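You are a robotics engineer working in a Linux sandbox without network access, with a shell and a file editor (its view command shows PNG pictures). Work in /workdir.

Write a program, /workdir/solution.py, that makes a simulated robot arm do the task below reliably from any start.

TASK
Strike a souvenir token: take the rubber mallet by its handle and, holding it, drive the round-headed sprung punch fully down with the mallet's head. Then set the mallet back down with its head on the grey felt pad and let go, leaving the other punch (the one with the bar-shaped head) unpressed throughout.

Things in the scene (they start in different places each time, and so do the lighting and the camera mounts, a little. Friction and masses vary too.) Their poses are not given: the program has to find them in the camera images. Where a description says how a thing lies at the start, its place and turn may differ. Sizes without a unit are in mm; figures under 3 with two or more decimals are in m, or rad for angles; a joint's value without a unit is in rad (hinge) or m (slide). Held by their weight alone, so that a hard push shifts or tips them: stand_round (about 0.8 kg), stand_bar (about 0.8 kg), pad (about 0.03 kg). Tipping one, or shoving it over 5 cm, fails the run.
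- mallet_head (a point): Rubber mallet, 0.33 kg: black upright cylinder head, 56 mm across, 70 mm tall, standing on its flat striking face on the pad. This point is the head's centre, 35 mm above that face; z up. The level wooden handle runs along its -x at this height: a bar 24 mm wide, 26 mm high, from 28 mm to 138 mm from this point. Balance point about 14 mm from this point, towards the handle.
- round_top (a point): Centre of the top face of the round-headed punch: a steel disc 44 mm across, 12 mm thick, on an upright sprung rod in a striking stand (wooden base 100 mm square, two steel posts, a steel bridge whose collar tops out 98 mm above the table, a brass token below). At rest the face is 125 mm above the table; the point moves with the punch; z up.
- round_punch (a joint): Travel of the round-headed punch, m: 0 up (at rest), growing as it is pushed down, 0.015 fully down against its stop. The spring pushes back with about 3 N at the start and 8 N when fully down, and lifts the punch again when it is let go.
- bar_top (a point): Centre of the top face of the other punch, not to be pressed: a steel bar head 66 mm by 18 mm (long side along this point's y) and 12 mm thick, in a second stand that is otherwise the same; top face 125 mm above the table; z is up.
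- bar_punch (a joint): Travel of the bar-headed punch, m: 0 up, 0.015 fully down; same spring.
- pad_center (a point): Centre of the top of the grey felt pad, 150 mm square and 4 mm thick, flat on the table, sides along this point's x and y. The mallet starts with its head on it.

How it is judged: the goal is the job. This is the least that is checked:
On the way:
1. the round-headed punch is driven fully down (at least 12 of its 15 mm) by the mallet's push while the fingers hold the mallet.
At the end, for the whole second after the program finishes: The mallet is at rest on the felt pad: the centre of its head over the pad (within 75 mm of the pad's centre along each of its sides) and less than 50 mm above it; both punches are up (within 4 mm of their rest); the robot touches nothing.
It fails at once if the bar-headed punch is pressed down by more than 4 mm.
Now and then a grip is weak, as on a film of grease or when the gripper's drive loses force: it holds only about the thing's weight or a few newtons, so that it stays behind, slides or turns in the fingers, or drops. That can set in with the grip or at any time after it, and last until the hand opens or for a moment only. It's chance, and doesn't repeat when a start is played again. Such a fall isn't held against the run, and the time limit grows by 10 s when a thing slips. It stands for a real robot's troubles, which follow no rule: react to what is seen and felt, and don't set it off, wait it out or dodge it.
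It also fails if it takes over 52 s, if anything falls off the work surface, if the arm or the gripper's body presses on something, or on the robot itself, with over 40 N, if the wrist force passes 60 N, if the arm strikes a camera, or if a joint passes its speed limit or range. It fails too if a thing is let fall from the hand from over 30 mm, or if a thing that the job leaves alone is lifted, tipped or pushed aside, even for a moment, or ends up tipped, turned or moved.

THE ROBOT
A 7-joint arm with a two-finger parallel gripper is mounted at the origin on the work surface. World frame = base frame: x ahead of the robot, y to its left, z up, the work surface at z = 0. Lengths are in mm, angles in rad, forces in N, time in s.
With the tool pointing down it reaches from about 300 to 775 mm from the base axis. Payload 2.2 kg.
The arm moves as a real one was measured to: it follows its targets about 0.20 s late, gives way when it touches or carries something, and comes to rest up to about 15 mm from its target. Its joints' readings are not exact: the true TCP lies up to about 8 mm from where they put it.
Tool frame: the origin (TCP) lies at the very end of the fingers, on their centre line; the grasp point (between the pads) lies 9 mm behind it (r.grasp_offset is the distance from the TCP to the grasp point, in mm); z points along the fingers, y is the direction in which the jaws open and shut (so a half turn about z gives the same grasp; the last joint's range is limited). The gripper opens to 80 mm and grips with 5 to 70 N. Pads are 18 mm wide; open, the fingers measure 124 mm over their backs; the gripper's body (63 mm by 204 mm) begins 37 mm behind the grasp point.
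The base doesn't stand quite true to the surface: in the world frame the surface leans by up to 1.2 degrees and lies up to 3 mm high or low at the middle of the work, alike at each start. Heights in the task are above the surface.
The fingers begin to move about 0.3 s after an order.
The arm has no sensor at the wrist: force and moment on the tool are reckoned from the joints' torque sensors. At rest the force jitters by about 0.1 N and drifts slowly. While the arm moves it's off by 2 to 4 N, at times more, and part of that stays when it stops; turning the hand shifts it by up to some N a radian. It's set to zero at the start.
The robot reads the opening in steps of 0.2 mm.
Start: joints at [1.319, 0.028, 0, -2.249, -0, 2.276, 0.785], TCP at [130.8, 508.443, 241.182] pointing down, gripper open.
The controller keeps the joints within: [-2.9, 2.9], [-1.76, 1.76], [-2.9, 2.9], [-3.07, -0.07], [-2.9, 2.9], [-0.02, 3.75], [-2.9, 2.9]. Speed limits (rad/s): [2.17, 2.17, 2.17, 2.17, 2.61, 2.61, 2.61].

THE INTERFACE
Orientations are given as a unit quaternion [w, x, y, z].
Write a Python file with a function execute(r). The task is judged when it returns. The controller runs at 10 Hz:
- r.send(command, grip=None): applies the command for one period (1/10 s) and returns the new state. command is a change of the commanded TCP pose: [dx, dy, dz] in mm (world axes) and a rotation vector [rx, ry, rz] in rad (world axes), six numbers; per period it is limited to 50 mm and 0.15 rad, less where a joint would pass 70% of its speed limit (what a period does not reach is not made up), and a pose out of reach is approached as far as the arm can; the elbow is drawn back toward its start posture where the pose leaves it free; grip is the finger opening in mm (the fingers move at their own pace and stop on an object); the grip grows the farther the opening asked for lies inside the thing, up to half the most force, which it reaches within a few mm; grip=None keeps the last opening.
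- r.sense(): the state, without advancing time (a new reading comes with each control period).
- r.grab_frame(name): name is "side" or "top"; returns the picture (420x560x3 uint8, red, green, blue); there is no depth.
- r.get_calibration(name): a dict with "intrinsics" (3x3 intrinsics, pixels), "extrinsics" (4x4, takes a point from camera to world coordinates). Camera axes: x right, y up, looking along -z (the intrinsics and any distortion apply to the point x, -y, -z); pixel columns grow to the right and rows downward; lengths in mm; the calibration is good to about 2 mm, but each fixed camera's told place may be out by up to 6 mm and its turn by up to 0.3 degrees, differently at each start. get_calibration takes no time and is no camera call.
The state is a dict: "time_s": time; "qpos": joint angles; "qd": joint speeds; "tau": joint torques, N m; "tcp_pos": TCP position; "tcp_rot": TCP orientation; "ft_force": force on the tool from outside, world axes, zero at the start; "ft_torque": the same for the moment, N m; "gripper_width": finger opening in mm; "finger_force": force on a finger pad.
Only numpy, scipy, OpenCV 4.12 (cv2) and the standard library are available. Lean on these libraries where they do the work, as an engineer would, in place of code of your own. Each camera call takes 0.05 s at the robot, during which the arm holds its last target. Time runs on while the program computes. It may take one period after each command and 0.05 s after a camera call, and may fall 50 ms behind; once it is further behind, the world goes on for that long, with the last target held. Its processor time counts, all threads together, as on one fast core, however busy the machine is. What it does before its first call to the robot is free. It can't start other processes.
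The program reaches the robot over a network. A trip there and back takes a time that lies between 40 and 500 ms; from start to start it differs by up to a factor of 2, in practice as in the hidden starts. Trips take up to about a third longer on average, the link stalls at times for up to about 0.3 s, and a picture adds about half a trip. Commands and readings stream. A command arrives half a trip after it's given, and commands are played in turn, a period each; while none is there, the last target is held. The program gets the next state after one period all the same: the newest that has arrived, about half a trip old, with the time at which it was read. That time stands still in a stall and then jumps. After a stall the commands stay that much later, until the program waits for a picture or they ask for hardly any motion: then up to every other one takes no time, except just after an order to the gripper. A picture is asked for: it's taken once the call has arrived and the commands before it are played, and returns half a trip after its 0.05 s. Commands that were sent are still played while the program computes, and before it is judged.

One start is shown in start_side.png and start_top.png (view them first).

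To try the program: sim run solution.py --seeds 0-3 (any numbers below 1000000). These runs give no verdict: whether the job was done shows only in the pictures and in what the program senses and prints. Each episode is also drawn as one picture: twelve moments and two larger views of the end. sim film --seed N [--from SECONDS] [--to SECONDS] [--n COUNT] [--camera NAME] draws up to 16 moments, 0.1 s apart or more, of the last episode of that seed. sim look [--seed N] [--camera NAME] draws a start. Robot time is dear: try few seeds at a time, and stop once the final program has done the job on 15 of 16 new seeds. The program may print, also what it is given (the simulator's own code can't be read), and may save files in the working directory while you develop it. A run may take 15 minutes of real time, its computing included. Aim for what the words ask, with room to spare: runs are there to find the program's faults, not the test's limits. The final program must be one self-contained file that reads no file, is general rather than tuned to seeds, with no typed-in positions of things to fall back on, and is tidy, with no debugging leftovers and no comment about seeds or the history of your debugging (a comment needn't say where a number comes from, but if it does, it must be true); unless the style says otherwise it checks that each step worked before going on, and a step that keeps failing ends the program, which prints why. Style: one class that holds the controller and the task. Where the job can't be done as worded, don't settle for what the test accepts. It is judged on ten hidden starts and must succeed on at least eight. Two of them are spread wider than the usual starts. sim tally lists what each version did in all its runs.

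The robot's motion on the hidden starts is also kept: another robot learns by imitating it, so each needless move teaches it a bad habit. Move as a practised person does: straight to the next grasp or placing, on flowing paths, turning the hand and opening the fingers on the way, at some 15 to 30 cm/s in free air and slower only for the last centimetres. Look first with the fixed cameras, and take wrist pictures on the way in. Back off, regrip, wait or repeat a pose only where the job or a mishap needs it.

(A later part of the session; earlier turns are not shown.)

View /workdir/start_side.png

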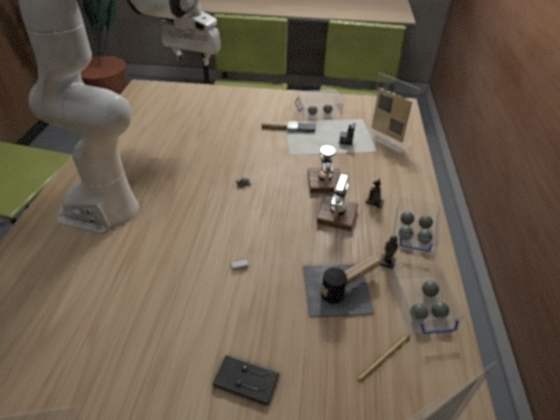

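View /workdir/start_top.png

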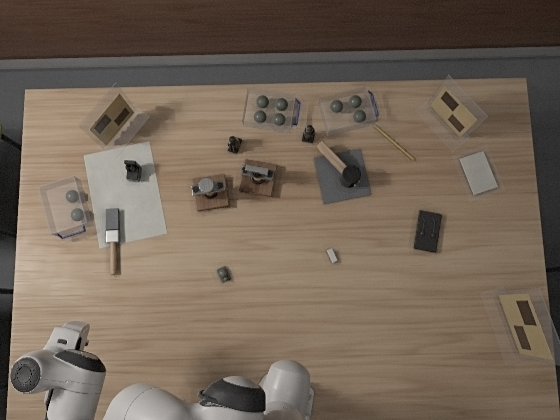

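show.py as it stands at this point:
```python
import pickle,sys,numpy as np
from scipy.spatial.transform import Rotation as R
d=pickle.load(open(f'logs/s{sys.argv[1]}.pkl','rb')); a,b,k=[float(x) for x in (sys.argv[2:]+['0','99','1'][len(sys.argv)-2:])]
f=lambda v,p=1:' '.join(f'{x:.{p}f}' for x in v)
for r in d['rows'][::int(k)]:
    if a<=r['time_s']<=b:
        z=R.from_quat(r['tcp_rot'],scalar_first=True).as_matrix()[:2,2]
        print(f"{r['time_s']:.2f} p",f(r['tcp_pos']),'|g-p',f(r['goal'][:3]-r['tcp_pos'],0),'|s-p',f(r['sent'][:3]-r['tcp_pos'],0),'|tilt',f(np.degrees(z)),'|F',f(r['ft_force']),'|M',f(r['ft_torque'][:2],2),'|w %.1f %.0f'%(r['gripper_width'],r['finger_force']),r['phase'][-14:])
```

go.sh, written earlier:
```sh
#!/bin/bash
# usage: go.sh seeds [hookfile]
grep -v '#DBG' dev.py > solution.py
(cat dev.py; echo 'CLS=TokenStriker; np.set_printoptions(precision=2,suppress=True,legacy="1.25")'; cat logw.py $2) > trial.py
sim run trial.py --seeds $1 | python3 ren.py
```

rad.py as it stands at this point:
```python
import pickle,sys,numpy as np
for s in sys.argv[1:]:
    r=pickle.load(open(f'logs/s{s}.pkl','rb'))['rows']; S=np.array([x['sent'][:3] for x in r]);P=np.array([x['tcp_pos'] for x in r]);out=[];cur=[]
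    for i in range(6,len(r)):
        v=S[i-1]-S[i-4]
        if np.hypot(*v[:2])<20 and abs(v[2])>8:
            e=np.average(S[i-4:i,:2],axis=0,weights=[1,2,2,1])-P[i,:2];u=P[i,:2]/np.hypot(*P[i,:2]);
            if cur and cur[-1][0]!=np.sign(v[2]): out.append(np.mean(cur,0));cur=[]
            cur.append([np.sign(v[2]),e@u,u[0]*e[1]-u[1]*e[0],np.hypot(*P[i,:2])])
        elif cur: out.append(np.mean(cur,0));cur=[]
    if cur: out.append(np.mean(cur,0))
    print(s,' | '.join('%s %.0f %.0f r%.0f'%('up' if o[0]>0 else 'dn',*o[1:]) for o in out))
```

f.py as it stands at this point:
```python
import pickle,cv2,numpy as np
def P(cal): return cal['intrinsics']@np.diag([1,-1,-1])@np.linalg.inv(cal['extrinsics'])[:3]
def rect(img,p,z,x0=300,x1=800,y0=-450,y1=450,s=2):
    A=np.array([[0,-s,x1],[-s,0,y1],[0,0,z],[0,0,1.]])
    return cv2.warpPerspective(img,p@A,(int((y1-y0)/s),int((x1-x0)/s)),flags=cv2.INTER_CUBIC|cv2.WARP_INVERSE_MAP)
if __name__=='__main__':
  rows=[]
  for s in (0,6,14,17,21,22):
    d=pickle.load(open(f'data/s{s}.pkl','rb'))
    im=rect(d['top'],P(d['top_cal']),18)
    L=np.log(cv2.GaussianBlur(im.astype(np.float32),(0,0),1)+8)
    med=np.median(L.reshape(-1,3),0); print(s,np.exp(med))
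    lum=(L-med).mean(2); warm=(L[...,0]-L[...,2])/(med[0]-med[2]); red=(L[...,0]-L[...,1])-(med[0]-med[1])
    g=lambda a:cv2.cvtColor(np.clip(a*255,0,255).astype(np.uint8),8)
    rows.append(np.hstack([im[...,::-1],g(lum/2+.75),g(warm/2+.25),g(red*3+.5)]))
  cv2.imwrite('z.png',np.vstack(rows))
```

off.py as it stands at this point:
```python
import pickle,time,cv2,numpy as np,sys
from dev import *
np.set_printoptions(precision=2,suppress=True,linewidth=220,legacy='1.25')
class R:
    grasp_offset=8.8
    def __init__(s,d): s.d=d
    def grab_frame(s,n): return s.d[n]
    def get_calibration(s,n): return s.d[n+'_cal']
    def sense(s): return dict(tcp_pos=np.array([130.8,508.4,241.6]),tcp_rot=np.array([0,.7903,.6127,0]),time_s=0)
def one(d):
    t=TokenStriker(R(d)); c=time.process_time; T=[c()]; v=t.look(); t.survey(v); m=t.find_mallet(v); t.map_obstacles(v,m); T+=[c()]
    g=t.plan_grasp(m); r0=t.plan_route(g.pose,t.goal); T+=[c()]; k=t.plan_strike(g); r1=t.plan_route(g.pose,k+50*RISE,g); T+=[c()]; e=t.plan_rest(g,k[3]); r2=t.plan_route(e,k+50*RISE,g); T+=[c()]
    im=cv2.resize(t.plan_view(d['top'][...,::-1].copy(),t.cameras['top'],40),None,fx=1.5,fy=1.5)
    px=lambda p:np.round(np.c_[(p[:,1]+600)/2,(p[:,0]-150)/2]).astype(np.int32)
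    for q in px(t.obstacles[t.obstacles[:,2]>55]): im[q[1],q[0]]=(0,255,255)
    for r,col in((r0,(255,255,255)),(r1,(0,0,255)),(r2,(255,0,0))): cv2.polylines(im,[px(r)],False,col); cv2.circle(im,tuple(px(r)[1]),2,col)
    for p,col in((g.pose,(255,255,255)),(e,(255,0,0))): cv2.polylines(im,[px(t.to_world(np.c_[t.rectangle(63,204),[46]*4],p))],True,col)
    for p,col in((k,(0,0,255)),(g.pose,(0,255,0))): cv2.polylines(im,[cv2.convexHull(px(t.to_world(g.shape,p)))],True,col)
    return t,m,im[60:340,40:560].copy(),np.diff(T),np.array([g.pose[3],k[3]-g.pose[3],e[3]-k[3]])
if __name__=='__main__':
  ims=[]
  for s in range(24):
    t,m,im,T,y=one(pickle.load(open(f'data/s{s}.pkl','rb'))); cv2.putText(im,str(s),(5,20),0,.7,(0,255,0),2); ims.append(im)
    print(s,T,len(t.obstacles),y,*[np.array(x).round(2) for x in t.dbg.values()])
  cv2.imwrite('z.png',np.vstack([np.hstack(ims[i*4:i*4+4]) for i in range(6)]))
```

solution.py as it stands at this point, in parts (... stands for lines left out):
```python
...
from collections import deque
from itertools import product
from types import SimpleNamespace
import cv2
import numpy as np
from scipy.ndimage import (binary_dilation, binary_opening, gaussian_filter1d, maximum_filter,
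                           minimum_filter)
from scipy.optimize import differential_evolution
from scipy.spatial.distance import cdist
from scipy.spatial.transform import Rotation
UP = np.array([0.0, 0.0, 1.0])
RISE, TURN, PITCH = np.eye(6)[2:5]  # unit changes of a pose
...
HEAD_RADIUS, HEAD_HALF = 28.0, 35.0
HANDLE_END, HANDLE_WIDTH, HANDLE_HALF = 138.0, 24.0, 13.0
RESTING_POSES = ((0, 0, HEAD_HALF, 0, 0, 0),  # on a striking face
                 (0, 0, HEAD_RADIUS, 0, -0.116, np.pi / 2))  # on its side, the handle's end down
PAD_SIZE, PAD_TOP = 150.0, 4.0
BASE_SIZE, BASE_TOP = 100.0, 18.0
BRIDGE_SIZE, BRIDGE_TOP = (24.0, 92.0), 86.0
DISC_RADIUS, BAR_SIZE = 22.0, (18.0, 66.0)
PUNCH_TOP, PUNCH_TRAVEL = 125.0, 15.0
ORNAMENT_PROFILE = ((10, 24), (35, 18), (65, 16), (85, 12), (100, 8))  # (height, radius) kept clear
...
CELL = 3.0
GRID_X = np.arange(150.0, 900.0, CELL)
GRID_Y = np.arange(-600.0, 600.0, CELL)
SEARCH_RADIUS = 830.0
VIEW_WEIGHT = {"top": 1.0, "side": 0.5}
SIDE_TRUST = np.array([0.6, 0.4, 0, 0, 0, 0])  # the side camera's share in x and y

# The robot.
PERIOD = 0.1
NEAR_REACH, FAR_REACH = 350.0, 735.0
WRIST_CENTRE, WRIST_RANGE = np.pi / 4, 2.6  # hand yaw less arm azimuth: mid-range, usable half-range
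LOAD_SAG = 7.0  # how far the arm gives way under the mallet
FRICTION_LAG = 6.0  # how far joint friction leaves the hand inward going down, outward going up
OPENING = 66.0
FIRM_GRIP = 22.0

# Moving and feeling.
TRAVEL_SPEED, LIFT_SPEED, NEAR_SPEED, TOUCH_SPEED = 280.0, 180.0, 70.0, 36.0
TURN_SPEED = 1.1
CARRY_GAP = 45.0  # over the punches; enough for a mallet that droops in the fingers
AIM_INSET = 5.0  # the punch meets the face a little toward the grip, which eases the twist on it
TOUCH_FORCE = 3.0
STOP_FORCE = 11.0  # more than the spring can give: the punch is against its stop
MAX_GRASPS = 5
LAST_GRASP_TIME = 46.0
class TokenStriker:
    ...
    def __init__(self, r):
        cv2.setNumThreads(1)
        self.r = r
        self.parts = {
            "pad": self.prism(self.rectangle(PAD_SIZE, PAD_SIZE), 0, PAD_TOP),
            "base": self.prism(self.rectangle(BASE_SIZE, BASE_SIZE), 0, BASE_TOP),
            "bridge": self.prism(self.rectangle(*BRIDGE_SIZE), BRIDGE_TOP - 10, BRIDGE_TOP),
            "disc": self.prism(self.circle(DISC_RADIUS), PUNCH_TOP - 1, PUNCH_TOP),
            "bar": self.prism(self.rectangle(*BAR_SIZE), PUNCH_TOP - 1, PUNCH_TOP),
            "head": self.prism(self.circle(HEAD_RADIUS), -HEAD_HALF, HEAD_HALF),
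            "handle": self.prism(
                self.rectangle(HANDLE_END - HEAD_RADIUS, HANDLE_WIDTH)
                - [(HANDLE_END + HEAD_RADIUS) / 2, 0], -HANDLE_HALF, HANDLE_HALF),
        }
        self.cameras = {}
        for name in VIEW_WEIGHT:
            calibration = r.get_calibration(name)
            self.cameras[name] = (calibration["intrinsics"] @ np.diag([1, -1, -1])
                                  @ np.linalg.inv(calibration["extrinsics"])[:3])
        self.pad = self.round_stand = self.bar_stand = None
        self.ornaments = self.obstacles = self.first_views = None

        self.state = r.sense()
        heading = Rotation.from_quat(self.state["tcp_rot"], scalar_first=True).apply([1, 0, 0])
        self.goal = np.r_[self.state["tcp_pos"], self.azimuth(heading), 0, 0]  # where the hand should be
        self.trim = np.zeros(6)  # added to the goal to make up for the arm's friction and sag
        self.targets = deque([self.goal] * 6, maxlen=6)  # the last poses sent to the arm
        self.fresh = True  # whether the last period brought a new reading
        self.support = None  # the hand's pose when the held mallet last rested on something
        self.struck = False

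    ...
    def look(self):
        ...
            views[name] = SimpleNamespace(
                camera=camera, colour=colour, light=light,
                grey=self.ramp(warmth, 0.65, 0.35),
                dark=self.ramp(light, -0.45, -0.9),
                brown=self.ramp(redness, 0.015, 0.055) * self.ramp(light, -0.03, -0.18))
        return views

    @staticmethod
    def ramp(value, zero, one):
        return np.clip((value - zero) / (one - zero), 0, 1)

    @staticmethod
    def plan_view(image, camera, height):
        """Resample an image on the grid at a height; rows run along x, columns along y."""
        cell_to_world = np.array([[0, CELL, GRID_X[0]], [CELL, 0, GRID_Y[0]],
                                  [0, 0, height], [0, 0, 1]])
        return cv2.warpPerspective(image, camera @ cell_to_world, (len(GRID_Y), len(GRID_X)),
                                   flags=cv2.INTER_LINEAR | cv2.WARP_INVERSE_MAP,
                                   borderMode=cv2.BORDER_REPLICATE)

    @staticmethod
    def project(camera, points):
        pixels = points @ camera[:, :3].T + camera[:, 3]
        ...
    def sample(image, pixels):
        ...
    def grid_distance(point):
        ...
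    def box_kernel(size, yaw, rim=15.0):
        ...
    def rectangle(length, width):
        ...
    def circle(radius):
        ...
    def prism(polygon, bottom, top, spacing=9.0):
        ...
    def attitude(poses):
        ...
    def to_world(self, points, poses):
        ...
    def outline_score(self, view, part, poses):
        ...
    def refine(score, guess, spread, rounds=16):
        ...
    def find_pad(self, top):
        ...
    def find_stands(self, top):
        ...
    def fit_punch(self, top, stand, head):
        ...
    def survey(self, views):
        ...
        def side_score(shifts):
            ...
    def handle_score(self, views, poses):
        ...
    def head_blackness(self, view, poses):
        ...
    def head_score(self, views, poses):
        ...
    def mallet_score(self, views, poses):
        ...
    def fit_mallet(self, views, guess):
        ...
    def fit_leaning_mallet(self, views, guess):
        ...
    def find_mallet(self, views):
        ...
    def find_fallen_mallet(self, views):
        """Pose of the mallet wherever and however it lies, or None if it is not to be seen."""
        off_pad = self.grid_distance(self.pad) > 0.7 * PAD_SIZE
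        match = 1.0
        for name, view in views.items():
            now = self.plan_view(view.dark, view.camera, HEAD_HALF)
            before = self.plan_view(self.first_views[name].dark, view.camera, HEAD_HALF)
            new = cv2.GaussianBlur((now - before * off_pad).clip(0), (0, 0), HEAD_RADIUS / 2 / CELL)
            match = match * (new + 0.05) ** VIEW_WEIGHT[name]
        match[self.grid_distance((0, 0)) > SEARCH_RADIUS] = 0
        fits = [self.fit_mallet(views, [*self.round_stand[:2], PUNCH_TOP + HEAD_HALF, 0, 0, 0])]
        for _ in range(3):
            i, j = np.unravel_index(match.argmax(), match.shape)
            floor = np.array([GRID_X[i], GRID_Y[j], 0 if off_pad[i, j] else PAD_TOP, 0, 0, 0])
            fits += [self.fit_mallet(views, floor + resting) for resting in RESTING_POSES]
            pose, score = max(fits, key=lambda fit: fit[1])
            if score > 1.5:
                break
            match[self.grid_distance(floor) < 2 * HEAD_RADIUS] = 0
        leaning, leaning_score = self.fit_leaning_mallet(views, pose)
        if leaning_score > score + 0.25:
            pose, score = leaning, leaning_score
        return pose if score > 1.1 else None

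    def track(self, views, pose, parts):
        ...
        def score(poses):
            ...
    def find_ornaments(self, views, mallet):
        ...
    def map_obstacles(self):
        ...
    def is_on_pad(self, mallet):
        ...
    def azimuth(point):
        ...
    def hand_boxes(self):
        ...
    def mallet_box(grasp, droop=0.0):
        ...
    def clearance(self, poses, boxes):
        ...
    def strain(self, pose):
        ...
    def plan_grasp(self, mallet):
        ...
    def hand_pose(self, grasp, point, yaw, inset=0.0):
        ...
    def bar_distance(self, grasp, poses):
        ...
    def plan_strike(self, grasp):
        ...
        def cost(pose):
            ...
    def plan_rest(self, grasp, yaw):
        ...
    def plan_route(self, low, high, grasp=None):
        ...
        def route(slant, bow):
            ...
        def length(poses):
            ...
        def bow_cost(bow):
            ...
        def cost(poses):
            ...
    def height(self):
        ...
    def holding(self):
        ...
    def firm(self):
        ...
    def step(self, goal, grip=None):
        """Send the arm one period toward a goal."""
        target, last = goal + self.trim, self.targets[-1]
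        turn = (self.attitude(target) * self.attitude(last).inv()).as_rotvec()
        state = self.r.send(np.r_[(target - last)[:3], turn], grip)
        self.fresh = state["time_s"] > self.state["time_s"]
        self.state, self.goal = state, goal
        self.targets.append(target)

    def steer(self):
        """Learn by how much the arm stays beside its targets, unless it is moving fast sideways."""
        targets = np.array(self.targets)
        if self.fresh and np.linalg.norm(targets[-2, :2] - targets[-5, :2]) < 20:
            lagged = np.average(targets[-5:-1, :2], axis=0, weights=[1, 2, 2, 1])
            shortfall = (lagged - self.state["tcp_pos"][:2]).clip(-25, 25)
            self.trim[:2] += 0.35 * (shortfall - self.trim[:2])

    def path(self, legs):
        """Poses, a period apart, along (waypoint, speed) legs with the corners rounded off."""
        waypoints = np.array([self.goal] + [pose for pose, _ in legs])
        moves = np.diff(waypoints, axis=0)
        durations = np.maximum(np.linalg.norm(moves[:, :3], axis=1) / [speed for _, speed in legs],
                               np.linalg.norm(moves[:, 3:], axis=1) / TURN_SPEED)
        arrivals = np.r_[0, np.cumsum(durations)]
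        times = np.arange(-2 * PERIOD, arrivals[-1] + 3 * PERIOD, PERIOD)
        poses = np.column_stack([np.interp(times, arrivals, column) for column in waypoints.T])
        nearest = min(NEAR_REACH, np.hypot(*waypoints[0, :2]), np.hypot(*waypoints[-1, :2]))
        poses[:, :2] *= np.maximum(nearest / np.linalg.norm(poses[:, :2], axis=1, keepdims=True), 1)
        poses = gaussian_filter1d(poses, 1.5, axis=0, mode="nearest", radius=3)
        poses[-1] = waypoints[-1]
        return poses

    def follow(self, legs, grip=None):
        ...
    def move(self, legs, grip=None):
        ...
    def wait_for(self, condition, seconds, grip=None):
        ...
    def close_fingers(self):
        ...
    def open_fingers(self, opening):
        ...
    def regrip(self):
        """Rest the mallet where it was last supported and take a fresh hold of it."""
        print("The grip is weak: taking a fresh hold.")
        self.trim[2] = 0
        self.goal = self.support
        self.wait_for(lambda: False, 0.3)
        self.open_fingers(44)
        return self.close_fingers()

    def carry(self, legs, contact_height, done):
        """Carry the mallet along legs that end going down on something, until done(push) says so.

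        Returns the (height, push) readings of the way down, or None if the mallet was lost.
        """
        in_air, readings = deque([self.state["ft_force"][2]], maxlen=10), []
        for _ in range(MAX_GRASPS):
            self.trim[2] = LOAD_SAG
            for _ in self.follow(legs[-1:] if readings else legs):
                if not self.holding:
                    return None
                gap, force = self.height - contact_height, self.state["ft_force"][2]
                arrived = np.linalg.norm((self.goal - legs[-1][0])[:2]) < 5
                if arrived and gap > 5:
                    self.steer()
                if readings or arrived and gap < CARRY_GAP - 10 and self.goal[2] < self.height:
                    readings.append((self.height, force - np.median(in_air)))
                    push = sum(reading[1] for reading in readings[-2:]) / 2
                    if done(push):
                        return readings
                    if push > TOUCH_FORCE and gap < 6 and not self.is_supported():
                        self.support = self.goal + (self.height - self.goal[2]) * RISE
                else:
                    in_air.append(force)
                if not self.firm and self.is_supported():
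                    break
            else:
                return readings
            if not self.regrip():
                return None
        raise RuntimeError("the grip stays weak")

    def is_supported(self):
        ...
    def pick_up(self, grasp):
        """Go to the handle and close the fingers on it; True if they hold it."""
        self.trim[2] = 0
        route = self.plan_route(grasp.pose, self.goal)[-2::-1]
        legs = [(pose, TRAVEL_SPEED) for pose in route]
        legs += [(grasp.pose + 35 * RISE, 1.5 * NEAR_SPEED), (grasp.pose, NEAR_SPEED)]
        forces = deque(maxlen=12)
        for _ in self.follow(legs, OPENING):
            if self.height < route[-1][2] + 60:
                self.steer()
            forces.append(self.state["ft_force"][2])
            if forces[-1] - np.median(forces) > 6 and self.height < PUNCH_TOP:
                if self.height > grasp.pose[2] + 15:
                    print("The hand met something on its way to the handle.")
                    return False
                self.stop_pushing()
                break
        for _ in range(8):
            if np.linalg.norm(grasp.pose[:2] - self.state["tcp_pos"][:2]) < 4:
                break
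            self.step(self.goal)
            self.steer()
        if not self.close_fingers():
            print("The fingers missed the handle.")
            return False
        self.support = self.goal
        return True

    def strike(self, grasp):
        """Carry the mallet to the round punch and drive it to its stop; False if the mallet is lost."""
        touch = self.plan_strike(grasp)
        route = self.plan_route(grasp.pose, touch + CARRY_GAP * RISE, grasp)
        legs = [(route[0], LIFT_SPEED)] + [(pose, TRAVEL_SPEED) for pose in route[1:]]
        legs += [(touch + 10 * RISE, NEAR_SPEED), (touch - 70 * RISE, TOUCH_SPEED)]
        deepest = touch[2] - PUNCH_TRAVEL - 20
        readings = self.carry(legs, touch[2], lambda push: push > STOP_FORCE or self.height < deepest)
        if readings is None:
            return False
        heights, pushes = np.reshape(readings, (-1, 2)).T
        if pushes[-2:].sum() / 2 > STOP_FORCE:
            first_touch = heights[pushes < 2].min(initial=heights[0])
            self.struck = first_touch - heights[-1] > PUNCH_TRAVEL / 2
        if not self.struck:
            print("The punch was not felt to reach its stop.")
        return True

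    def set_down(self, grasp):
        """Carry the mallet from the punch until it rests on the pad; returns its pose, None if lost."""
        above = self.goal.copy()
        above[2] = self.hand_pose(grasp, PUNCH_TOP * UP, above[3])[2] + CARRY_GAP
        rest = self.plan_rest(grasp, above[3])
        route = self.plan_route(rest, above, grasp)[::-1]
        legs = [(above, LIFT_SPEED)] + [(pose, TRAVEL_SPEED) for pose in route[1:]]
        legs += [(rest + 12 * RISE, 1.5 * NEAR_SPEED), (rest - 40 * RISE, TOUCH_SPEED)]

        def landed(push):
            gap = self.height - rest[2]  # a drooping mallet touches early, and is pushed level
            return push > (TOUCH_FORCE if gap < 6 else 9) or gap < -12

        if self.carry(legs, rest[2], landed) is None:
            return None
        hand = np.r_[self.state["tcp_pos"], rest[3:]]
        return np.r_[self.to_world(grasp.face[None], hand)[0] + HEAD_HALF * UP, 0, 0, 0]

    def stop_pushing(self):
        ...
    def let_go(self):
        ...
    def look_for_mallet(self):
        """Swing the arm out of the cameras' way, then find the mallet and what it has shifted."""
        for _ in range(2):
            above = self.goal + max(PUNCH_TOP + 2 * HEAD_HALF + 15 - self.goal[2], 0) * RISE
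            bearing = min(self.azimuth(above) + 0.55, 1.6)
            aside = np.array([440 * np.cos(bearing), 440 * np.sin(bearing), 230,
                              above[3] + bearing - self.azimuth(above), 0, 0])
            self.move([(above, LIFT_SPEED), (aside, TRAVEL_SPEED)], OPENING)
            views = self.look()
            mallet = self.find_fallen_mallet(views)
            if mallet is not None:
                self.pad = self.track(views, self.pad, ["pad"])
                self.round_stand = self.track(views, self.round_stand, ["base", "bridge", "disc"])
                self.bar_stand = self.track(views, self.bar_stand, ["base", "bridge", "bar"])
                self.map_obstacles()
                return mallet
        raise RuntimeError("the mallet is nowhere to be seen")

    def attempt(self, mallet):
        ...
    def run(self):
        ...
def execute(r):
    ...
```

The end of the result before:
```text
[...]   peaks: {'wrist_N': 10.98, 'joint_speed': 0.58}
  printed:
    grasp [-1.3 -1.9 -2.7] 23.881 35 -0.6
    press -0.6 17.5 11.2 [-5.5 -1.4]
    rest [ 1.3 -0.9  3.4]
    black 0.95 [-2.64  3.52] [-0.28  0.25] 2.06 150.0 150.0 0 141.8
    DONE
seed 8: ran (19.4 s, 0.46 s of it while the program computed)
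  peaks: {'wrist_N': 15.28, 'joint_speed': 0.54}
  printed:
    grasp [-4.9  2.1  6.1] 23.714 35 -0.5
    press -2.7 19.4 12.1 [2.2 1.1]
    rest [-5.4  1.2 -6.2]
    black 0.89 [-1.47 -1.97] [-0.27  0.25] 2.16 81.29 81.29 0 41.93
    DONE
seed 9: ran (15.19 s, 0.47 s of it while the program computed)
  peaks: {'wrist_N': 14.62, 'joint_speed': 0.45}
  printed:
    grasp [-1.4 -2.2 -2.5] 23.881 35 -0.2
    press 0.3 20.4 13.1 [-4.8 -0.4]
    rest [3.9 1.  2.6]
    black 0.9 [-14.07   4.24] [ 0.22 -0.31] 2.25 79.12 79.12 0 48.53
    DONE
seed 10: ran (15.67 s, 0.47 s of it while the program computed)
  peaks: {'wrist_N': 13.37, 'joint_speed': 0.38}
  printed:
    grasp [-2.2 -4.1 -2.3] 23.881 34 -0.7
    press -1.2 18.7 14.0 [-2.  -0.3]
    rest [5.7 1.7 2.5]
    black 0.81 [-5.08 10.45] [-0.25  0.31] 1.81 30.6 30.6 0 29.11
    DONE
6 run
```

```bash
cd /workdir; python3 show.py 8 3.8 6.4 2; python3 show.py 6 10 12.4 2; cat > ends.py <<'E'
import sys,glob,os,cv2,numpy as np
ims=[]
for s in sys.argv[1:]:
    im=cv2.imread(max(glob.glob(f'pics/film_*_{s}.png'),key=os.path.getmtime))[675:]
    t=np.hstack([im[110:330,110:470],im[120:360,800:1080][10:230]]); cv2.putText(t,s,(5,20),0,.7,(0,255,0),2); ims.append(t)
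ims+=[ims[0]*0]*(len(ims)%2)
cv2.imwrite('z.jpg',np.vstack([np.hstack(ims[i:i+2]) for i in range(0,len(ims),2)]))
E
python3 ends.py 2 3 4 5 6 7 8 9 10
cat > hook.py <<'E'

def HOOK(s,g):
    # test only: loosen the fingers at a random moment of the carry, to exercise the recovery
    if not hasattr(s,'at'):
        s.at=np.random.default_rng(int(abs(s.r.get_calibration('top')['extrinsics'][0,3])*1000)).integers(LO,HI); s.n=0
    if s.n or (s.rows and 'carry' in s.rows[-1]['phase']): s.n+=1
    if g is not None and g>30 and s.n>=s.at: s.n=10**6
    if s.n==s.at: print('LOOSEN',s.rows[-1]['time_s'],s.rows[-1]['tcp_pos']); return 24.3
    if s.n==s.at+9: return 0
    return g
LO,HI=1,70
E
./go.sh 11-16 hook.py | grep -v drawn
```

View /workdir/z.jpg

```text
3.99 p 474.3 -92.1 160.7 |g-p 46 -68 -64 |s-p 52 -69 -64 |tilt 0.9 1.7 |F 4.5 -1.6 0.7 |M -0.16 -0.03 |w 66.0 0 pick_up/follow
4.19 p 498.4 -132.1 136.6 |g-p 29 -40 -64 |s-p 34 -41 -64 |tilt 0.7 0.9 |F 5.2 1.3 -0.2 |M -0.07 -0.05 |w 66.0 0 pick_up/follow
4.39 p 514.7 -160.6 103.7 |g-p 13 -13 -48 |s-p 19 -14 -48 |tilt -0.2 0.1 |F 4.8 0.7 0.6 |M -0.19 -0.10 |w 66.0 0 pick_up/follow
4.59 p 521.8 -171.6 74.6 |g-p 6 -2 -33 |s-p 20 -12 -33 |tilt -0.9 -0.3 |F 4.2 0.5 -0.2 |M -0.11 -0.08 |w 66.0 0 pick_up/follow
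4.79 p 526.6 -173.8 56.3 |g-p 1 1 -23 |s-p 16 -8 -23 |tilt -1.1 -0.3 |F 4.5 1.6 -0.2 |M -0.03 -0.06 |w 66.0 0 pick_up/follow
4.99 p 532.8 -178.5 44.5 |g-p -5 5 -14 |s-p 10 -3 -14 |tilt -0.9 -0.1 |F 4.3 1.1 0.2 |M -0.11 -0.09 |w 66.0 0 ttempt/pick_up
5.19 p 535.1 -177.9 35.3 |g-p -7 5 -5 |s-p 5 -1 -5 |tilt -0.8 0.3 |F 5.4 0.9 0.1 |M -0.11 -0.07 |w 66.0 0 ttempt/pick_up
5.39 p 536.3 -176.4 31.9 |g-p -8 3 -2 |s-p 1 -1 -2 |tilt -0.5 0.7 |F 4.7 -0.2 -0.1 |M -0.07 -0.06 |w 66.0 0 ttempt/pick_up
5.59 p 536.8 -175.6 30.8 |g-p -9 2 -1 |s-p -2 -1 -1 |tilt -0.4 0.8 |F 5.3 0.9 -0.4 |M -0.04 -0.05 |w 66.0 0 ttempt/pick_up
5.79 p 536.9 -175.4 29.7 |g-p -9 2 0 |s-p -6 -0 0 |tilt -0.4 0.8 |F 5.5 0.3 -0.4 |M -0.05 -0.05 |w 66.0 0 ngers/wait_for
5.99 p 536.0 -175.5 28.1 |g-p -8 2 2 |s-p -7 0 2 |tilt -0.5 0.7 |F 5.0 -0.2 0.1 |M -0.10 -0.08 |w 66.0 0 ngers/wait_for
6.19 p 533.5 -175.4 25.6 |g-p -6 2 5 |s-p -4 -0 5 |tilt -0.6 0.6 |F 5.4 -0.8 -0.5 |M -0.05 -0.05 |w 66.0 0 ngers/wait_for
6.39 p 532.6 -175.3 24.2 |g-p -5 2 6 |s-p -3 -0 6 |tilt -0.6 0.6 |F 5.6 0.2 -0.2 |M -0.06 -0.06 |w 57.6 0 ngers/wait_for
10.02 p 620.8 16.2 149.8 |g-p -1 0 -16 |s-p 11 -3 -9 |tilt -0.8 1.2 |F -3.3 1.8 0.8 |M 0.24 0.44 |w 24.0 34 e/carry/follow
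10.22 p 622.8 15.8 147.7 |g-p -3 1 -21 |s-p 9 -2 -14 |tilt -0.6 1.2 |F -3.3 1.2 3.0 |M 0.10 0.28 |w 24.0 34 e/carry/follow
10.42 p 623.4 15.7 142.7 |g-p -3 1 -23 |s-p 8 -2 -16 |tilt -0.5 1.2 |F -4.7 0.3 4.3 |M -0.01 0.53 |w 24.0 34 e/carry/follow
10.62 p 624.0 15.6 138.1 |g-p -4 1 -25 |s-p 8 -2 -18 |tilt -0.4 1.2 |F -4.3 1.0 6.1 |M 0.13 0.50 |w 24.0 34 e/carry/follow
10.82 p 624.9 15.3 135.1 |g-p -5 1 -30 |s-p 7 -2 -23 |tilt -0.3 1.2 |F -5.2 1.2 9.6 |M 0.31 0.84 |w 24.0 34 e/carry/follow
11.02 p 625.7 15.2 134.9 |g-p -6 1 -37 |s-p 6 -2 -30 |tilt -0.1 1.1 |F -6.6 0.3 12.8 |M 0.24 1.25 |w 24.0 34 n/carry/follow
11.22 p 626.8 14.9 134.5 |g-p -7 2 -33 |s-p -3 0 -26 |tilt 0.2 1.1 |F -5.3 -0.1 16.1 |M 0.28 1.14 |w 23.9 35 n/carry/follow
11.42 p 627.2 14.8 134.4 |g-p -7 2 -15 |s-p -9 1 -8 |tilt 0.3 1.1 |F -6.4 -1.2 17.5 |M 0.03 1.29 |w 23.9 35 n/carry/follow
11.62 p 627.1 15.2 135.1 |g-p -7 1 17 |s-p -11 0 24 |tilt 0.4 1.0 |F -2.2 -0.8 5.8 |M -0.18 0.25 |w 23.9 35 n/carry/follow
11.82 p 627.2 15.2 143.5 |g-p -9 -9 38 |s-p -14 -10 45 |tilt 0.6 1.0 |F -2.2 -0.5 1.8 |M -0.19 0.32 |w 23.9 35 n/carry/follow
12.02 p 624.5 12.8 166.1 |g-p -11 -42 28 |s-p -17 -42 35 |tilt 0.4 0.8 |F -2.8 2.2 -2.3 |M 0.12 0.33 |w 23.9 35 n/carry/follow
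12.22 p 620.5 -7.3 186.7 |g-p -15 -75 9 |s-p -19 -75 16 |tilt 0.4 0.3 |F -3.2 2.0 -2.1 |M 0.11 0.49 |w 23.9 35 n/carry/follow
seed 11: ran (20.06 s, 0.47 s of it while the program computed)
  peaks: {'wrist_N': 16.39, 'joint_speed': 0.68}
  printed:
    grasp [-2.3  2.8  2.4] 23.881 35 3.1
    LOOSEN 8.5917 [420.51  48.71 192.67]
    The grip is weak: taking a fresh hold.
    press 4.2 28.4 14.0 [-5.8 -2.4]
    rest [ 3.4 -0.5  0. ]
    black 0.72 [7.23 6.  ] [ 0.3  -0.32] 1.92 150.0 150.0 0 140.26
    DONE
    WEAK [(9.3, 3), (9.4, 2), (9.5, 0), (9.6, 1), (9.7, 1)]
seed 12: ran (23.54 s, 1.46 s of it while the program computed)
  peaks: {'wrist_N': 11.08, 'joint_speed': 0.39}
  printed:
    grasp [-0.8 -2.1 -2.7] 26.386 31 0.2
    LOOSEN 5.0917 [372.88 376.42  84.68]
    The mallet slipped out of the fingers.
    fits [([589.05, 96.1, 160.0, 3.46, 0.0, 0.0], 0.92), ([376.99, 72.13, 35.0, 0.78, 0.0, 0.0], 2.23), ([374.8, 83.78, 28.0, 0.53, -0.12, 1.57], 1.46), ([376.64, 73.57, 30.95, 0.79, -0.04, -0.02], 2.26)]
    track [-0.14  0.6   0.    0.01  0.    0.  ] 0.3817613329206194 [0.38]
    track [-1.45  0.06  0.    0.    0.    0.  ] 0.47641054238763897 [0.47]
    track [0.13 1.06 0.   0.05 0.   0.  ] 0.4744568120865595 [0.47]
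    grasp [-1.5  1.2 -3. ] 25.384 32 0.8
    press 1.3 16.6 11.6 [-3.7 -0.4]
    rest [4.4 0.4 6. ]
    black 0.74 [-10.89   3.68] [-0.22  0.27] 2.22 150.0 150.0 0 150.0
    DONE
    WEAK [(5.9, 2), (6.0, 7), (6.1, 0), (6.2, 0), (6.3, 0), (6.4, 0), (6.5, 0), (6.6, 0), (6.7, 0)]
seed 13: ran (15.79 s, 0.46 s of it while the program computed)
  peaks: {'wrist_N': 14.04, 'joint_speed': 0.22}
  printed:
    grasp [-1.8 -1.5 -2.1] 25.05 33 2.2
    press -2.7 19.6 12.8 [-5.6 -0.6]
    LOOSEN 10.8833 [549.19 214.03 152.01]
    rest [4.7 1.  1.7]
    black 0.77 [-10.27   2.49] [-0.33  0.36] 2.0 150.0 150.0 0 95.38
    DONE
    WEAK [(11.7, 21), (11.8, 20), (11.9, 20), (12.0, 20), (12.1, 20), (12.2, 21)]
seed 14: ran (21.1 s, 0.47 s of it while the program computed)
  peaks: {'wrist_N': 13.99, 'joint_speed': 0.41}
  printed:
    grasp [-1.6 -1.8 -0.6] 23.881 35 2.6
    LOOSEN 9.1 [ 592.03 -276.02  153.85]
    The grip is weak: taking a fresh hold.
    press -9.6 15.8 13.3 [-8.9  1.2]
    rest [ 3.6 -0.3 -1.7]
    black 0.52 [  0.69 -10.38] [-0.27  0.28] 2.0 18.78 18.78 0 38.31
    DONE
    WEAK [(9.7, 21)]
seed 15: ran (32.2 s, 2.77 s of it while the program computed)
  peaks: {'wrist_N': 13.31, 'joint_speed': 0.5}
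  printed:
    grasp [-2.5  1.5  0.6] 23.881 35 2.3
    press 4.0 15.9 12.7 [-8.6 -4. ]
    LOOSEN 12.5167 [511.57 417.34 141.85]
    The mallet slipped out of the fingers.
    fits [([501.78, 354.99, 160.0, 0.52, 0.0, 0.0], 0.81), ([391.12, 180.16, 35.0, 2.72, 0.0, 0.0], 1.0), ([399.95, 187.98, 28.0, 2.15, -0.12, 1.57], 0.93), ([345.85, 137.39, 35.0, 3.16, 0.0, 0.0], 0.85), ([330.76, 130.58, 28.0, 1.97, -0.12, 1.57], 0.69), ([423.82, 224.74, 35.0, 2.41, 0.0, 0.0], 1.04), ([421.97, 220.51, 28.0, 3.09, -0.12, 1.57], 0.89), ([425.64, 231.13, 30.19, 2.37, -0.01, -0.12], 1.11)]
    fits [([504.83, 351.27, 160.0, 0.76, 0.0, 0.0], 0.8), ([424.25, 221.21, 35.0, 4.73, 0.0, 0.0], 1.79), ([422.38, 232.55, 28.0, 3.33, -0.12, 1.57], 1.25), ([425.05, 224.49, 33.7, 4.76, 0.15, 0.05], 1.81)]
    track [-1.37  0.91  0.   -0.    0.    0.  ] 0.4132061004638672 [0.41]
    track [0.84 0.79 0.   0.09 0.   0.  ] 0.42899752316880885 [0.42]
    track [ 0.16  0.55  0.   -0.    0.    0.  ] 0.46772401938362734 [0.47]
    grasp [-1.8 -1.5 -3. ] 24.715999999999998 33 -0.3
    rest [ 4.1  0.5 -2.1]
    black 0.98 [-1.39 -1.36] [-0.34  0.19] 1.78 12.18 12.18 0 94.96
    DONE
    WEAK [(13.3, 4), (13.4, 0), (13.5, 0), (13.6, 0), (13.7, 0), (13.8, 0), (13.9, 0), (14.0, 0), (14.1, 0)]
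seed 16: ran (15.57 s, 0.44 s of it while the program computed)
  peaks: {'wrist_N': 15.91, 'joint_speed': 0.29}
  printed:
    grasp [-1.4 -2.3 -2.1] 24.381999999999998 34 0.9
    LOOSEN 6.0833 [535.08 158.23 164.79]
    press -2.0 19.3 13.4 [-3.6  2.2]
    rest [ 1.9 -0.4  0.8]
    black 0.55 [3.3  5.49] [-0.26  0.21] 2.3 150.0 150.0 0 51.86
    DONE
    WEAK [(6.7, 27), (6.8, 15), (6.9, 15), (7.0, 15), (7.1, 15), (7.2, 15), (7.3, 15)]
6 run
```

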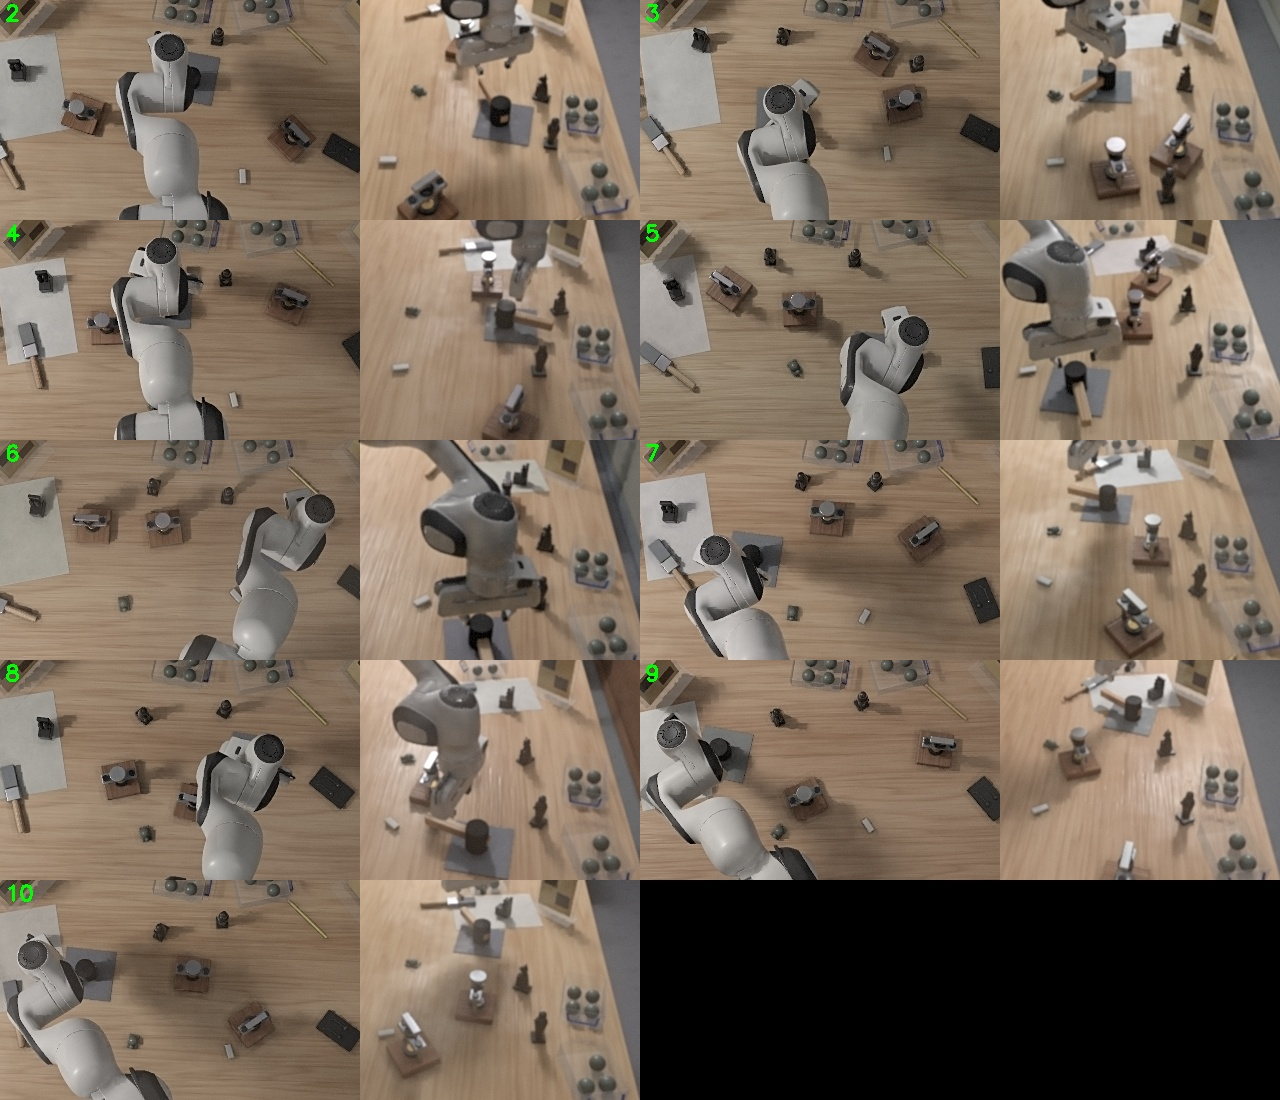

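```bash
cd /workdir; cat > chk.py <<'E'
import pickle,sys,numpy as np
from off import *
for s in sys.argv[1:]:
    d=pickle.load(open(f'logs/s{s}.pkl','rb')); r=d['rows']
    qd=np.array([x['qd'] for x in r])/[2.17,2.17,2.17,2.17,2.61,2.61,2.61]; i,j=np.unravel_index(abs(qd).argmax(),qd.shape); q=np.array([x['qpos'] for x in r])
    F=np.array([x['ft_force'] for x in r]);P=np.array([x['tcp_pos'] for x in r]);k=(F[:,2]*(P[:,2]>90)).argmax();u=P[k,:2]/np.hypot(*P[k,:2])
    t=TokenStriker(R({n+'_cal':c for n,c in d['cal'].items()})); t.cameras=d['cams']; V=[]
    for fr in(d['frames'][:2],d['frames'][-2:]): t.r.d.update({n:f for n,_,f in fr}); V.append(t.look())
    mv=[]
    for p,parts in((d['rs'],['base','bridge','disc']),(d['bs'],['base','bridge','bar'])):
        o=[]
        for n in('top','side'):
            a,b=[t.refine(lambda ps:sum(t.outline_score(v[n],x,ps) for x in parts),p,[8,8,0,.1,0,0],30) for v in V]; o.append((b[1]/a[1],np.linalg.norm((a[0]-b[0])[:2])))
        mv.append(max(o)[1])
    print(s,'qd j%d %.2f t%.1f'%(j+1,qd[i,j],r[i]['time_s']),abs(qd[max(i-3,0):i+3,j]),'q7 %.2f q4 %.2f..%.2f'%(abs(q[:,6]).max(),q[:,3].min(),q[:,3].max()),'dFr %.1f dr %.1f'%((F[k-2:k+1,:2].mean(0)-F[k-19:k-14,:2].mean(0))@u,(P[k,:2]-P[k-13,:2])@u),'moved',np.array(mv))
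E
sed -i 's/t.map_obstacles(v,m)/t.ornaments=t.find_ornaments(v,m); t.map_obstacles()/' off.py; python3 chk.py $(seq 2 16)
(for s in $(seq 1000 1119); do for c in top side; do mv $(sim look --seed $s --camera $c | cut -d' ' -f2) looks/${c}_$s.png; done; done)
cat > reg.py <<'E'
import pickle,cv2,numpy as np
from f import P
D=[pickle.load(open(f'data/s{s}.pkl','rb')) for s in range(24)]; out={s:{} for s in range(1000,1120)}
def feat(im):
    L=np.log(im.astype(np.float32).mean(2)+20); return L
for n in('top','side'):
    H=lambda d:P(d[n+'_cal'])[:,[0,1,3]]; H0=H(D[0]); K=D[0][n+'_cal']['intrinsics']
    ref=np.median([cv2.warpPerspective(feat(d[n]),H0@np.linalg.inv(H(d)),(560,420),borderMode=1) for d in D],0).astype(np.float32)
    W=np.array([[x,y,0] for x in(300,550,800) for y in(-400,0,400)],float)
    for s in out:
        im=cv2.imread(f'looks/{n}_{s}.png')[...,::-1].copy(); f=feat(im); M=np.eye(3,dtype=np.float32)
        for sg in(6,3,1.2):
            bp=lambda a:cv2.GaussianBlur(a,(0,0),sg)-cv2.GaussianBlur(a,(0,0),3*sg)
            mask=np.zeros((420,420),np.uint8); mask[60 if n=='top' else 80:330 if n=='top' else 420,:540]=1
            _,M=cv2.findTransformECC(bp(ref),bp(f),M,cv2.MOTION_HOMOGRAPHY,(3,25,1e-4),mask,1)
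        px=cv2.perspectiveTransform(W[None,:,:2],M@H0)[0]; _,rv,tv=cv2.solvePnP(W,px,K,None)
        E=np.eye(4);E[:3,:3]=cv2.Rodrigues(rv)[0];E[:3,3]=tv.ravel()
        out[s][n]=im; out[s][n+'_cal']=dict(intrinsics=K,extrinsics=np.linalg.inv(np.diag([1,-1,-1,1])@E))
for s,d in out.items(): pickle.dump(d,open(f'data/s{s}.pkl','wb'))
E
python3 reg.py
cat > big.py <<'E'
from off import *
rows=[];T=[]
for s in range(1000,1120):
    d=pickle.load(open(f'data/s{s}.pkl','rb'))
    try: t,m,im,_,y=one(d)
    except RuntimeError as e: print(s,'FAIL',e); continue
    g=t.dbg; rd=abs(g['roundness'][0]-g['roundness'][1]); rows.append([rd,g['score'],g['room'],g['rest_room'],np.hypot(*m[:2]),np.hypot(*t.round_stand[:2]),*abs(g['gap'])])
    if rd<.3 or g['score']<1.6 or g['option'] or g['room']<14 or g['rest_room']<22: print(s,y,*[np.round(v,2) for v in g.values()]); cv2.putText(im,str(s),(5,20),0,.7,(0,255,0),2); cv2.imwrite(f'looks/plan_{s}.png',im)
    a=d['top'][...,::-1].copy(); c=t.cameras['top']; tl=[]
    for p,ang,w in((t.to_world(np.array([[-50,0,13]]),m)[0],m[3],70),(np.r_[t.round_stand[:2],125],0,30)):
        A=np.array([[np.cos(ang),np.sin(ang),0],[np.sin(ang),-np.cos(ang),0],[0,0,0],[0,0,0]])*1.8; A[:,2]=np.r_[p,1]-A[:,0]*w*.8-A[:,1]*24
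        tl.append(cv2.warpPerspective(a,c@A,(int(w*1.6),48),flags=17))
    T.append(np.hstack(tl))
print(np.min(rows,0),np.max(rows,0)); T+=[T[0]*0]*8
cv2.imwrite('z.jpg',np.vstack([np.hstack(T[i*8:i*8+8]) for i in range(15)]))
E
python3 big.py
```

View /workdir/z.jpg

```text
2 qd j7 -0.32 t2.8 [0.29 0.29 0.31 0.32 0.32 0.31] q7 1.13 q4 -2.53..-1.86 dFr -3.4 dr 9.0 moved [0.19 0.58]
3 qd j7 0.23 t11.5 [0.21 0.21 0.22 0.23 0.22 0.19] q7 0.79 q4 -2.57..-2.16 dFr -4.3 dr 5.6 moved [0.66 0.58]
4 qd j7 -0.48 t2.7 [0.47 0.47 0.48 0.48 0.48 0.47] q7 2.06 q4 -2.46..-1.73 dFr -3.8 dr 3.9 moved [0.33 0.69]
5 qd j7 -0.59 t3.5 [0.39 0.48 0.56 0.59 0.58 0.56] q7 1.68 q4 -2.85..-1.99 dFr -2.0 dr 6.0 moved [1.27 0.6 ]
6 qd j7 -0.48 t3.7 [0.42 0.46 0.48 0.48 0.46 0.42] q7 1.73 q4 -2.81..-1.75 dFr -3.4 dr 5.1 moved [0.62 0.57]
7 qd j7 -0.58 t2.3 [0.55 0.55 0.57 0.58 0.58 0.57] q7 1.91 q4 -2.44..-2.05 dFr -3.3 dr 10.1 moved [1.19 0.13]
8 qd j7 -0.54 t3.8 [0.47 0.51 0.53 0.54 0.52 0.48] q7 2.35 q4 -2.76..-2.00 dFr -3.7 dr 8.4 moved [0.11 0.97]
9 qd j7 -0.45 t2.0 [0.45 0.44 0.44 0.45 0.45 0.44] q7 1.43 q4 -2.62..-1.73 dFr -3.3 dr 10.2 moved [0.53 0.53]
10 qd j7 -0.38 t2.2 [0.38 0.38 0.38 0.38 0.38 0.37] q7 1.31 q4 -2.29..-1.83 dFr -4.4 dr 7.4 moved [2.63 0.87]
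11 qd j7 -0.67 t3.8 [0.4  0.54 0.61 0.67 0.64 0.53] q7 2.09 q4 -2.84..-2.15 dFr -2.4 dr 3.0 moved [0.45 0.33]
12 qd j4 0.39 t14.9 [0.32 0.35 0.37 0.39 0.38 0.31] q7 1.05 q4 -2.89..-2.08 dFr -3.1 dr 11.1 moved [0.18 0.2 ]
13 qd j2 -0.22 t5.7 [0.13 0.18 0.21 0.22 0.21 0.19] q7 0.79 q4 -2.31..-1.91 dFr -3.0 dr 6.5 moved [0.16 0.49]
14 qd j4 0.40 t8.1 [0.3  0.35 0.38 0.4  0.4  0.36] q7 1.55 q4 -2.52..-1.74 dFr -4.4 dr 0.9 moved [0.51 0.43]
15 qd j7 -0.50 t3.5 [0.4  0.46 0.49 0.5  0.49 0.45] q7 1.76 q4 -2.81..-1.78 dFr -2.9 dr 7.4 moved [1.23 0.15]
16 qd j2 0.29 t11.0 [0.23 0.26 0.28 0.29 0.29 0.26] q7 0.79 q4 -2.46..-1.88 dFr -2.6 dr 6.9 moved [0.59 0.32]
Traceback (most recent call last):
  File "/workdir/reg.py", line 15, in <module>
    _,M=cv2.findTransformECC(bp(ref),bp(f),M,cv2.MOTION_HOMOGRAPHY,(3,25,1e-4),mask,1)
        ~~~~~~~~~~~~~~~~~~~~^^^^^^^^^^^^^^^^^^^^^^^^^^^^^^^^^^^^^^^^^^^^^^^^^^^^^^^^^^
cv2.error: OpenCV(4.12.0) /io/opencv/modules/core/src/arithm.cpp:662: error: (-209:Sizes of input arguments do not match) The operation is neither 'array op array' (where arrays have the same size and the same number of channels), nor 'array op scalar', nor 'scalar op array' in function 'arithm_op'

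Traceback (most recent call last):
  File "/workdir/big.py", line 4, in <module>
    d=pickle.load(open(f'data/s{s}.pkl','rb'))
                  ~~~~^^^^^^^^^^^^^^^^^^^^^^^
FileNotFoundError: [Errno 2] No such file or directory: 'data/s1000.pkl'
```

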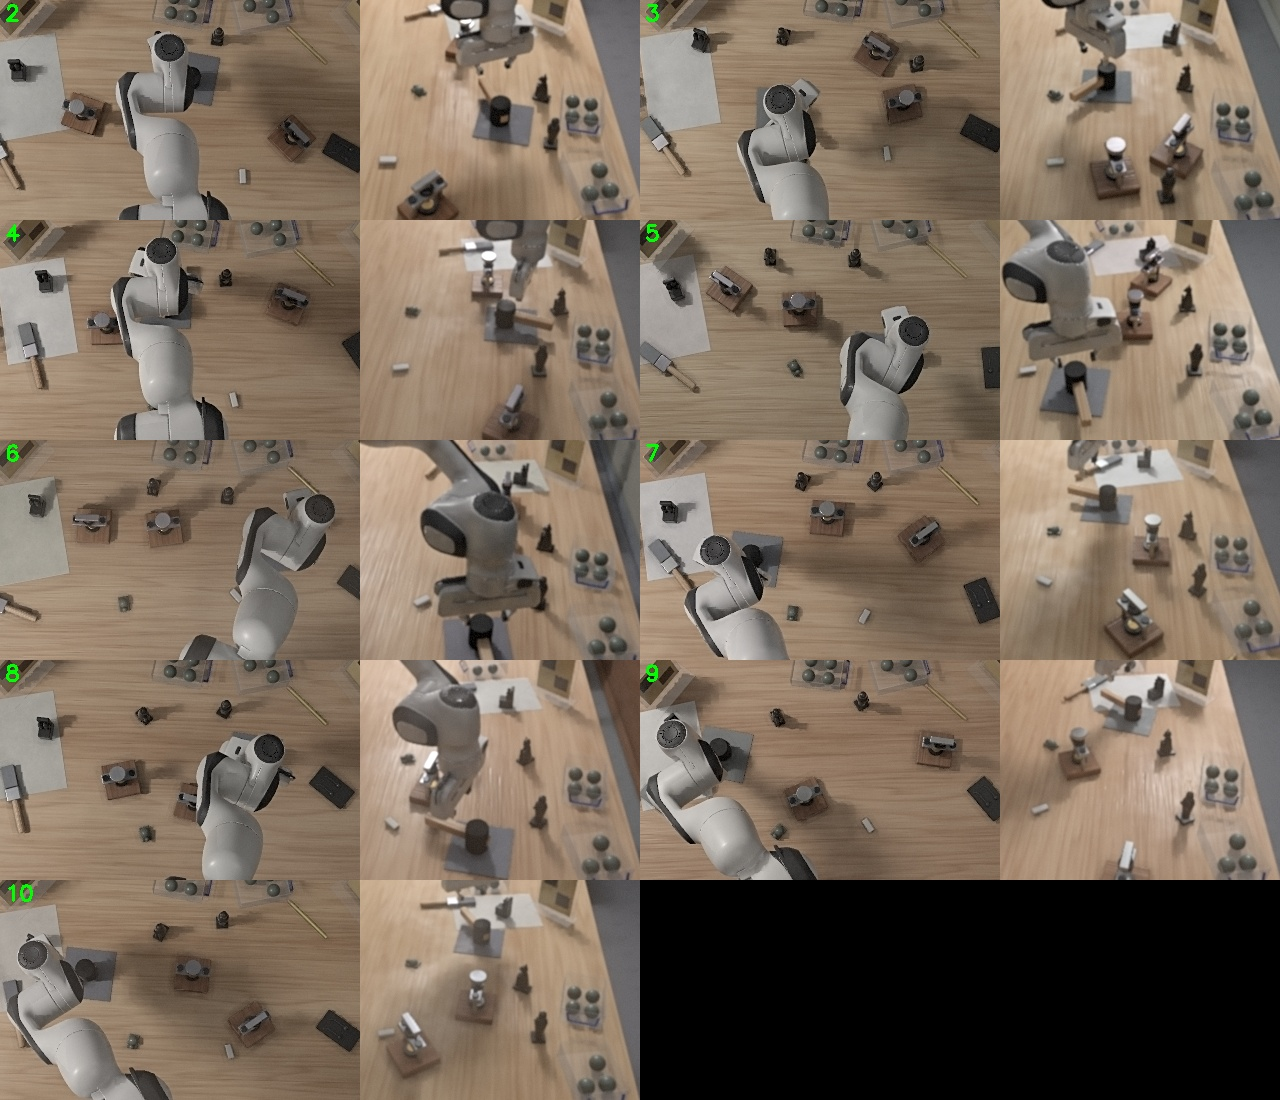

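```bash
cd /workdir; python3 - <<'E'
s=open('dev.py').read()
def rep(a,b):
    global s
    assert a in s,a
    s=s.replace(a,b)
rep('''        moves = np.diff(waypoints, axis=0)
''','''        radii = np.linalg.norm(waypoints[:, :2], axis=1, keepdims=True)
        waypoints[:, :2] *= np.maximum(min(NEAR_REACH, radii[0, 0], radii[-1, 0]) / radii, 1)
        moves = np.diff(waypoints, axis=0)
        moves[:, 3] = np.maximum(abs(moves[:, 3]), abs(moves[:, 3] - np.diff(self.azimuth(waypoints.T))))
''')
i=s.index('        nearest = min(NEAR'); j=s.index('        poses = gaussian_filter1d'); s=s[:i]+s[j:]
rep('TURN_SPEED = 1.1','TURN_SPEED = 1.35')
rep('''        self.state, self.goal = state, goal
''','''        self.drift = np.linalg.norm((state["tcp_pos"] - self.state["tcp_pos"])[:2])
        self.state, self.goal = state, goal
''')
rep('        self.support = None','        self.drift = 0.0  # how far the hand moved sideways in that period\n        self.last_held = self.goal  # where the hand last had the mallet firmly\n        self.support = None')
rep('if self.fresh and np.linalg.norm(targets[-2, :2] - targets[-5, :2]) < 20:','if self.fresh and self.drift < 3 and np.linalg.norm(targets[-2, :2] - targets[-5, :2]) < 15:')
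rep('+= 0.35 * (shortfall','+= 0.25 * (shortfall')
rep('FRICTION_LAG = 6.0','FRICTION_LAG = 7.0')
rep('self.state["tcp_pos"][:2]) < 4:','self.state["tcp_pos"][:2]) < 5:')
rep('''        legs += [(touch + 10 * RISE, NEAR_SPEED), (touch - 70 * RISE, TOUCH_SPEED)]
''','''        legs += [(touch + 10 * RISE, NEAR_SPEED)] + self.push_legs(touch, 70)
''')
rep('''[(rest + 12 * RISE, 1.5 * NEAR_SPEED), (rest - 40 * RISE, TOUCH_SPEED)]''','[(rest + 12 * RISE, 1.5 * NEAR_SPEED)] + self.push_legs(rest, 40)')
rep('''    def carry(self, legs, contact_height, done):''','''    @staticmethod
    def push_legs(contact, depth):
        """Slow legs down to a contact and on past it, slanted inward because the arm yields outward."""
        inward = np.r_[-contact[:2] / np.hypot(*contact[:2]), 0, 0, 0, 0]
        return [(contact, TOUCH_SPEED), (contact + depth * (0.15 * inward - RISE), TOUCH_SPEED)]

    def carry(self, legs, contact, done):''')
rep('self.height - contact_height','self.height - contact[2]')
rep('arrived = np.linalg.norm((self.goal - legs[-1][0])[:2]) < 5','arrived = np.linalg.norm((self.goal - contact)[:2]) < 5 and self.goal[2] < self.height - 3')
rep(' and self.goal[2] < self.height:\n',':\n')
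rep('self.carry(legs, touch[2],','self.carry(legs, touch,'); rep('self.carry(legs, rest[2],','self.carry(legs, rest,')
rep('''                if not self.firm and self.is_supported():
''','''                if self.firm:
                    self.last_held = self.state["tcp_pos"]
                elif self.is_supported():
''')
rep('bearing = min(self.azimuth(above) + 0.55, 1.6)','bearing = min(max(self.azimuth(above), self.azimuth(self.last_held)) + 0.55, 1.6)')
rep('''        self.trim[2] = 0
        route = self.plan_route(grasp.pose, self.goal)''','''        self.trim[2], self.last_held = 0, grasp.pose
        route = self.plan_route(grasp.pose, self.goal)''')
rep('score > 1.1 else','score > 1.25 else')
open('dev.py','w').write(s)
E
rm z.jpg; sed -i 's/zeros((420,420)/zeros((420,560)/' reg.py; python3 reg.py && python3 big.py
```

View /workdir/z.jpg

```text
Traceback (most recent call last):
  File "/workdir/reg.py", line 15, in <module>
    _,M=cv2.findTransformECC(bp(ref),bp(f),M,cv2.MOTION_HOMOGRAPHY,(3,25,1e-4),mask,1)
        ~~~~~~~~~~~~~~~~~~~~^^^^^^^^^^^^^^^^^^^^^^^^^^^^^^^^^^^^^^^^^^^^^^^^^^^^^^^^^^
cv2.error: OpenCV(4.12.0) /io/opencv/modules/video/src/ecc.cpp:589: error: (-7:Iterations do not converge) The algorithm stopped before its convergence. The correlation is going to be minimized. Images may be uncorrelated or non-overlapped in function 'findTransformECC'
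```

```text
The path /workdir/z.jpg does not exist. Please provide a valid path.
```

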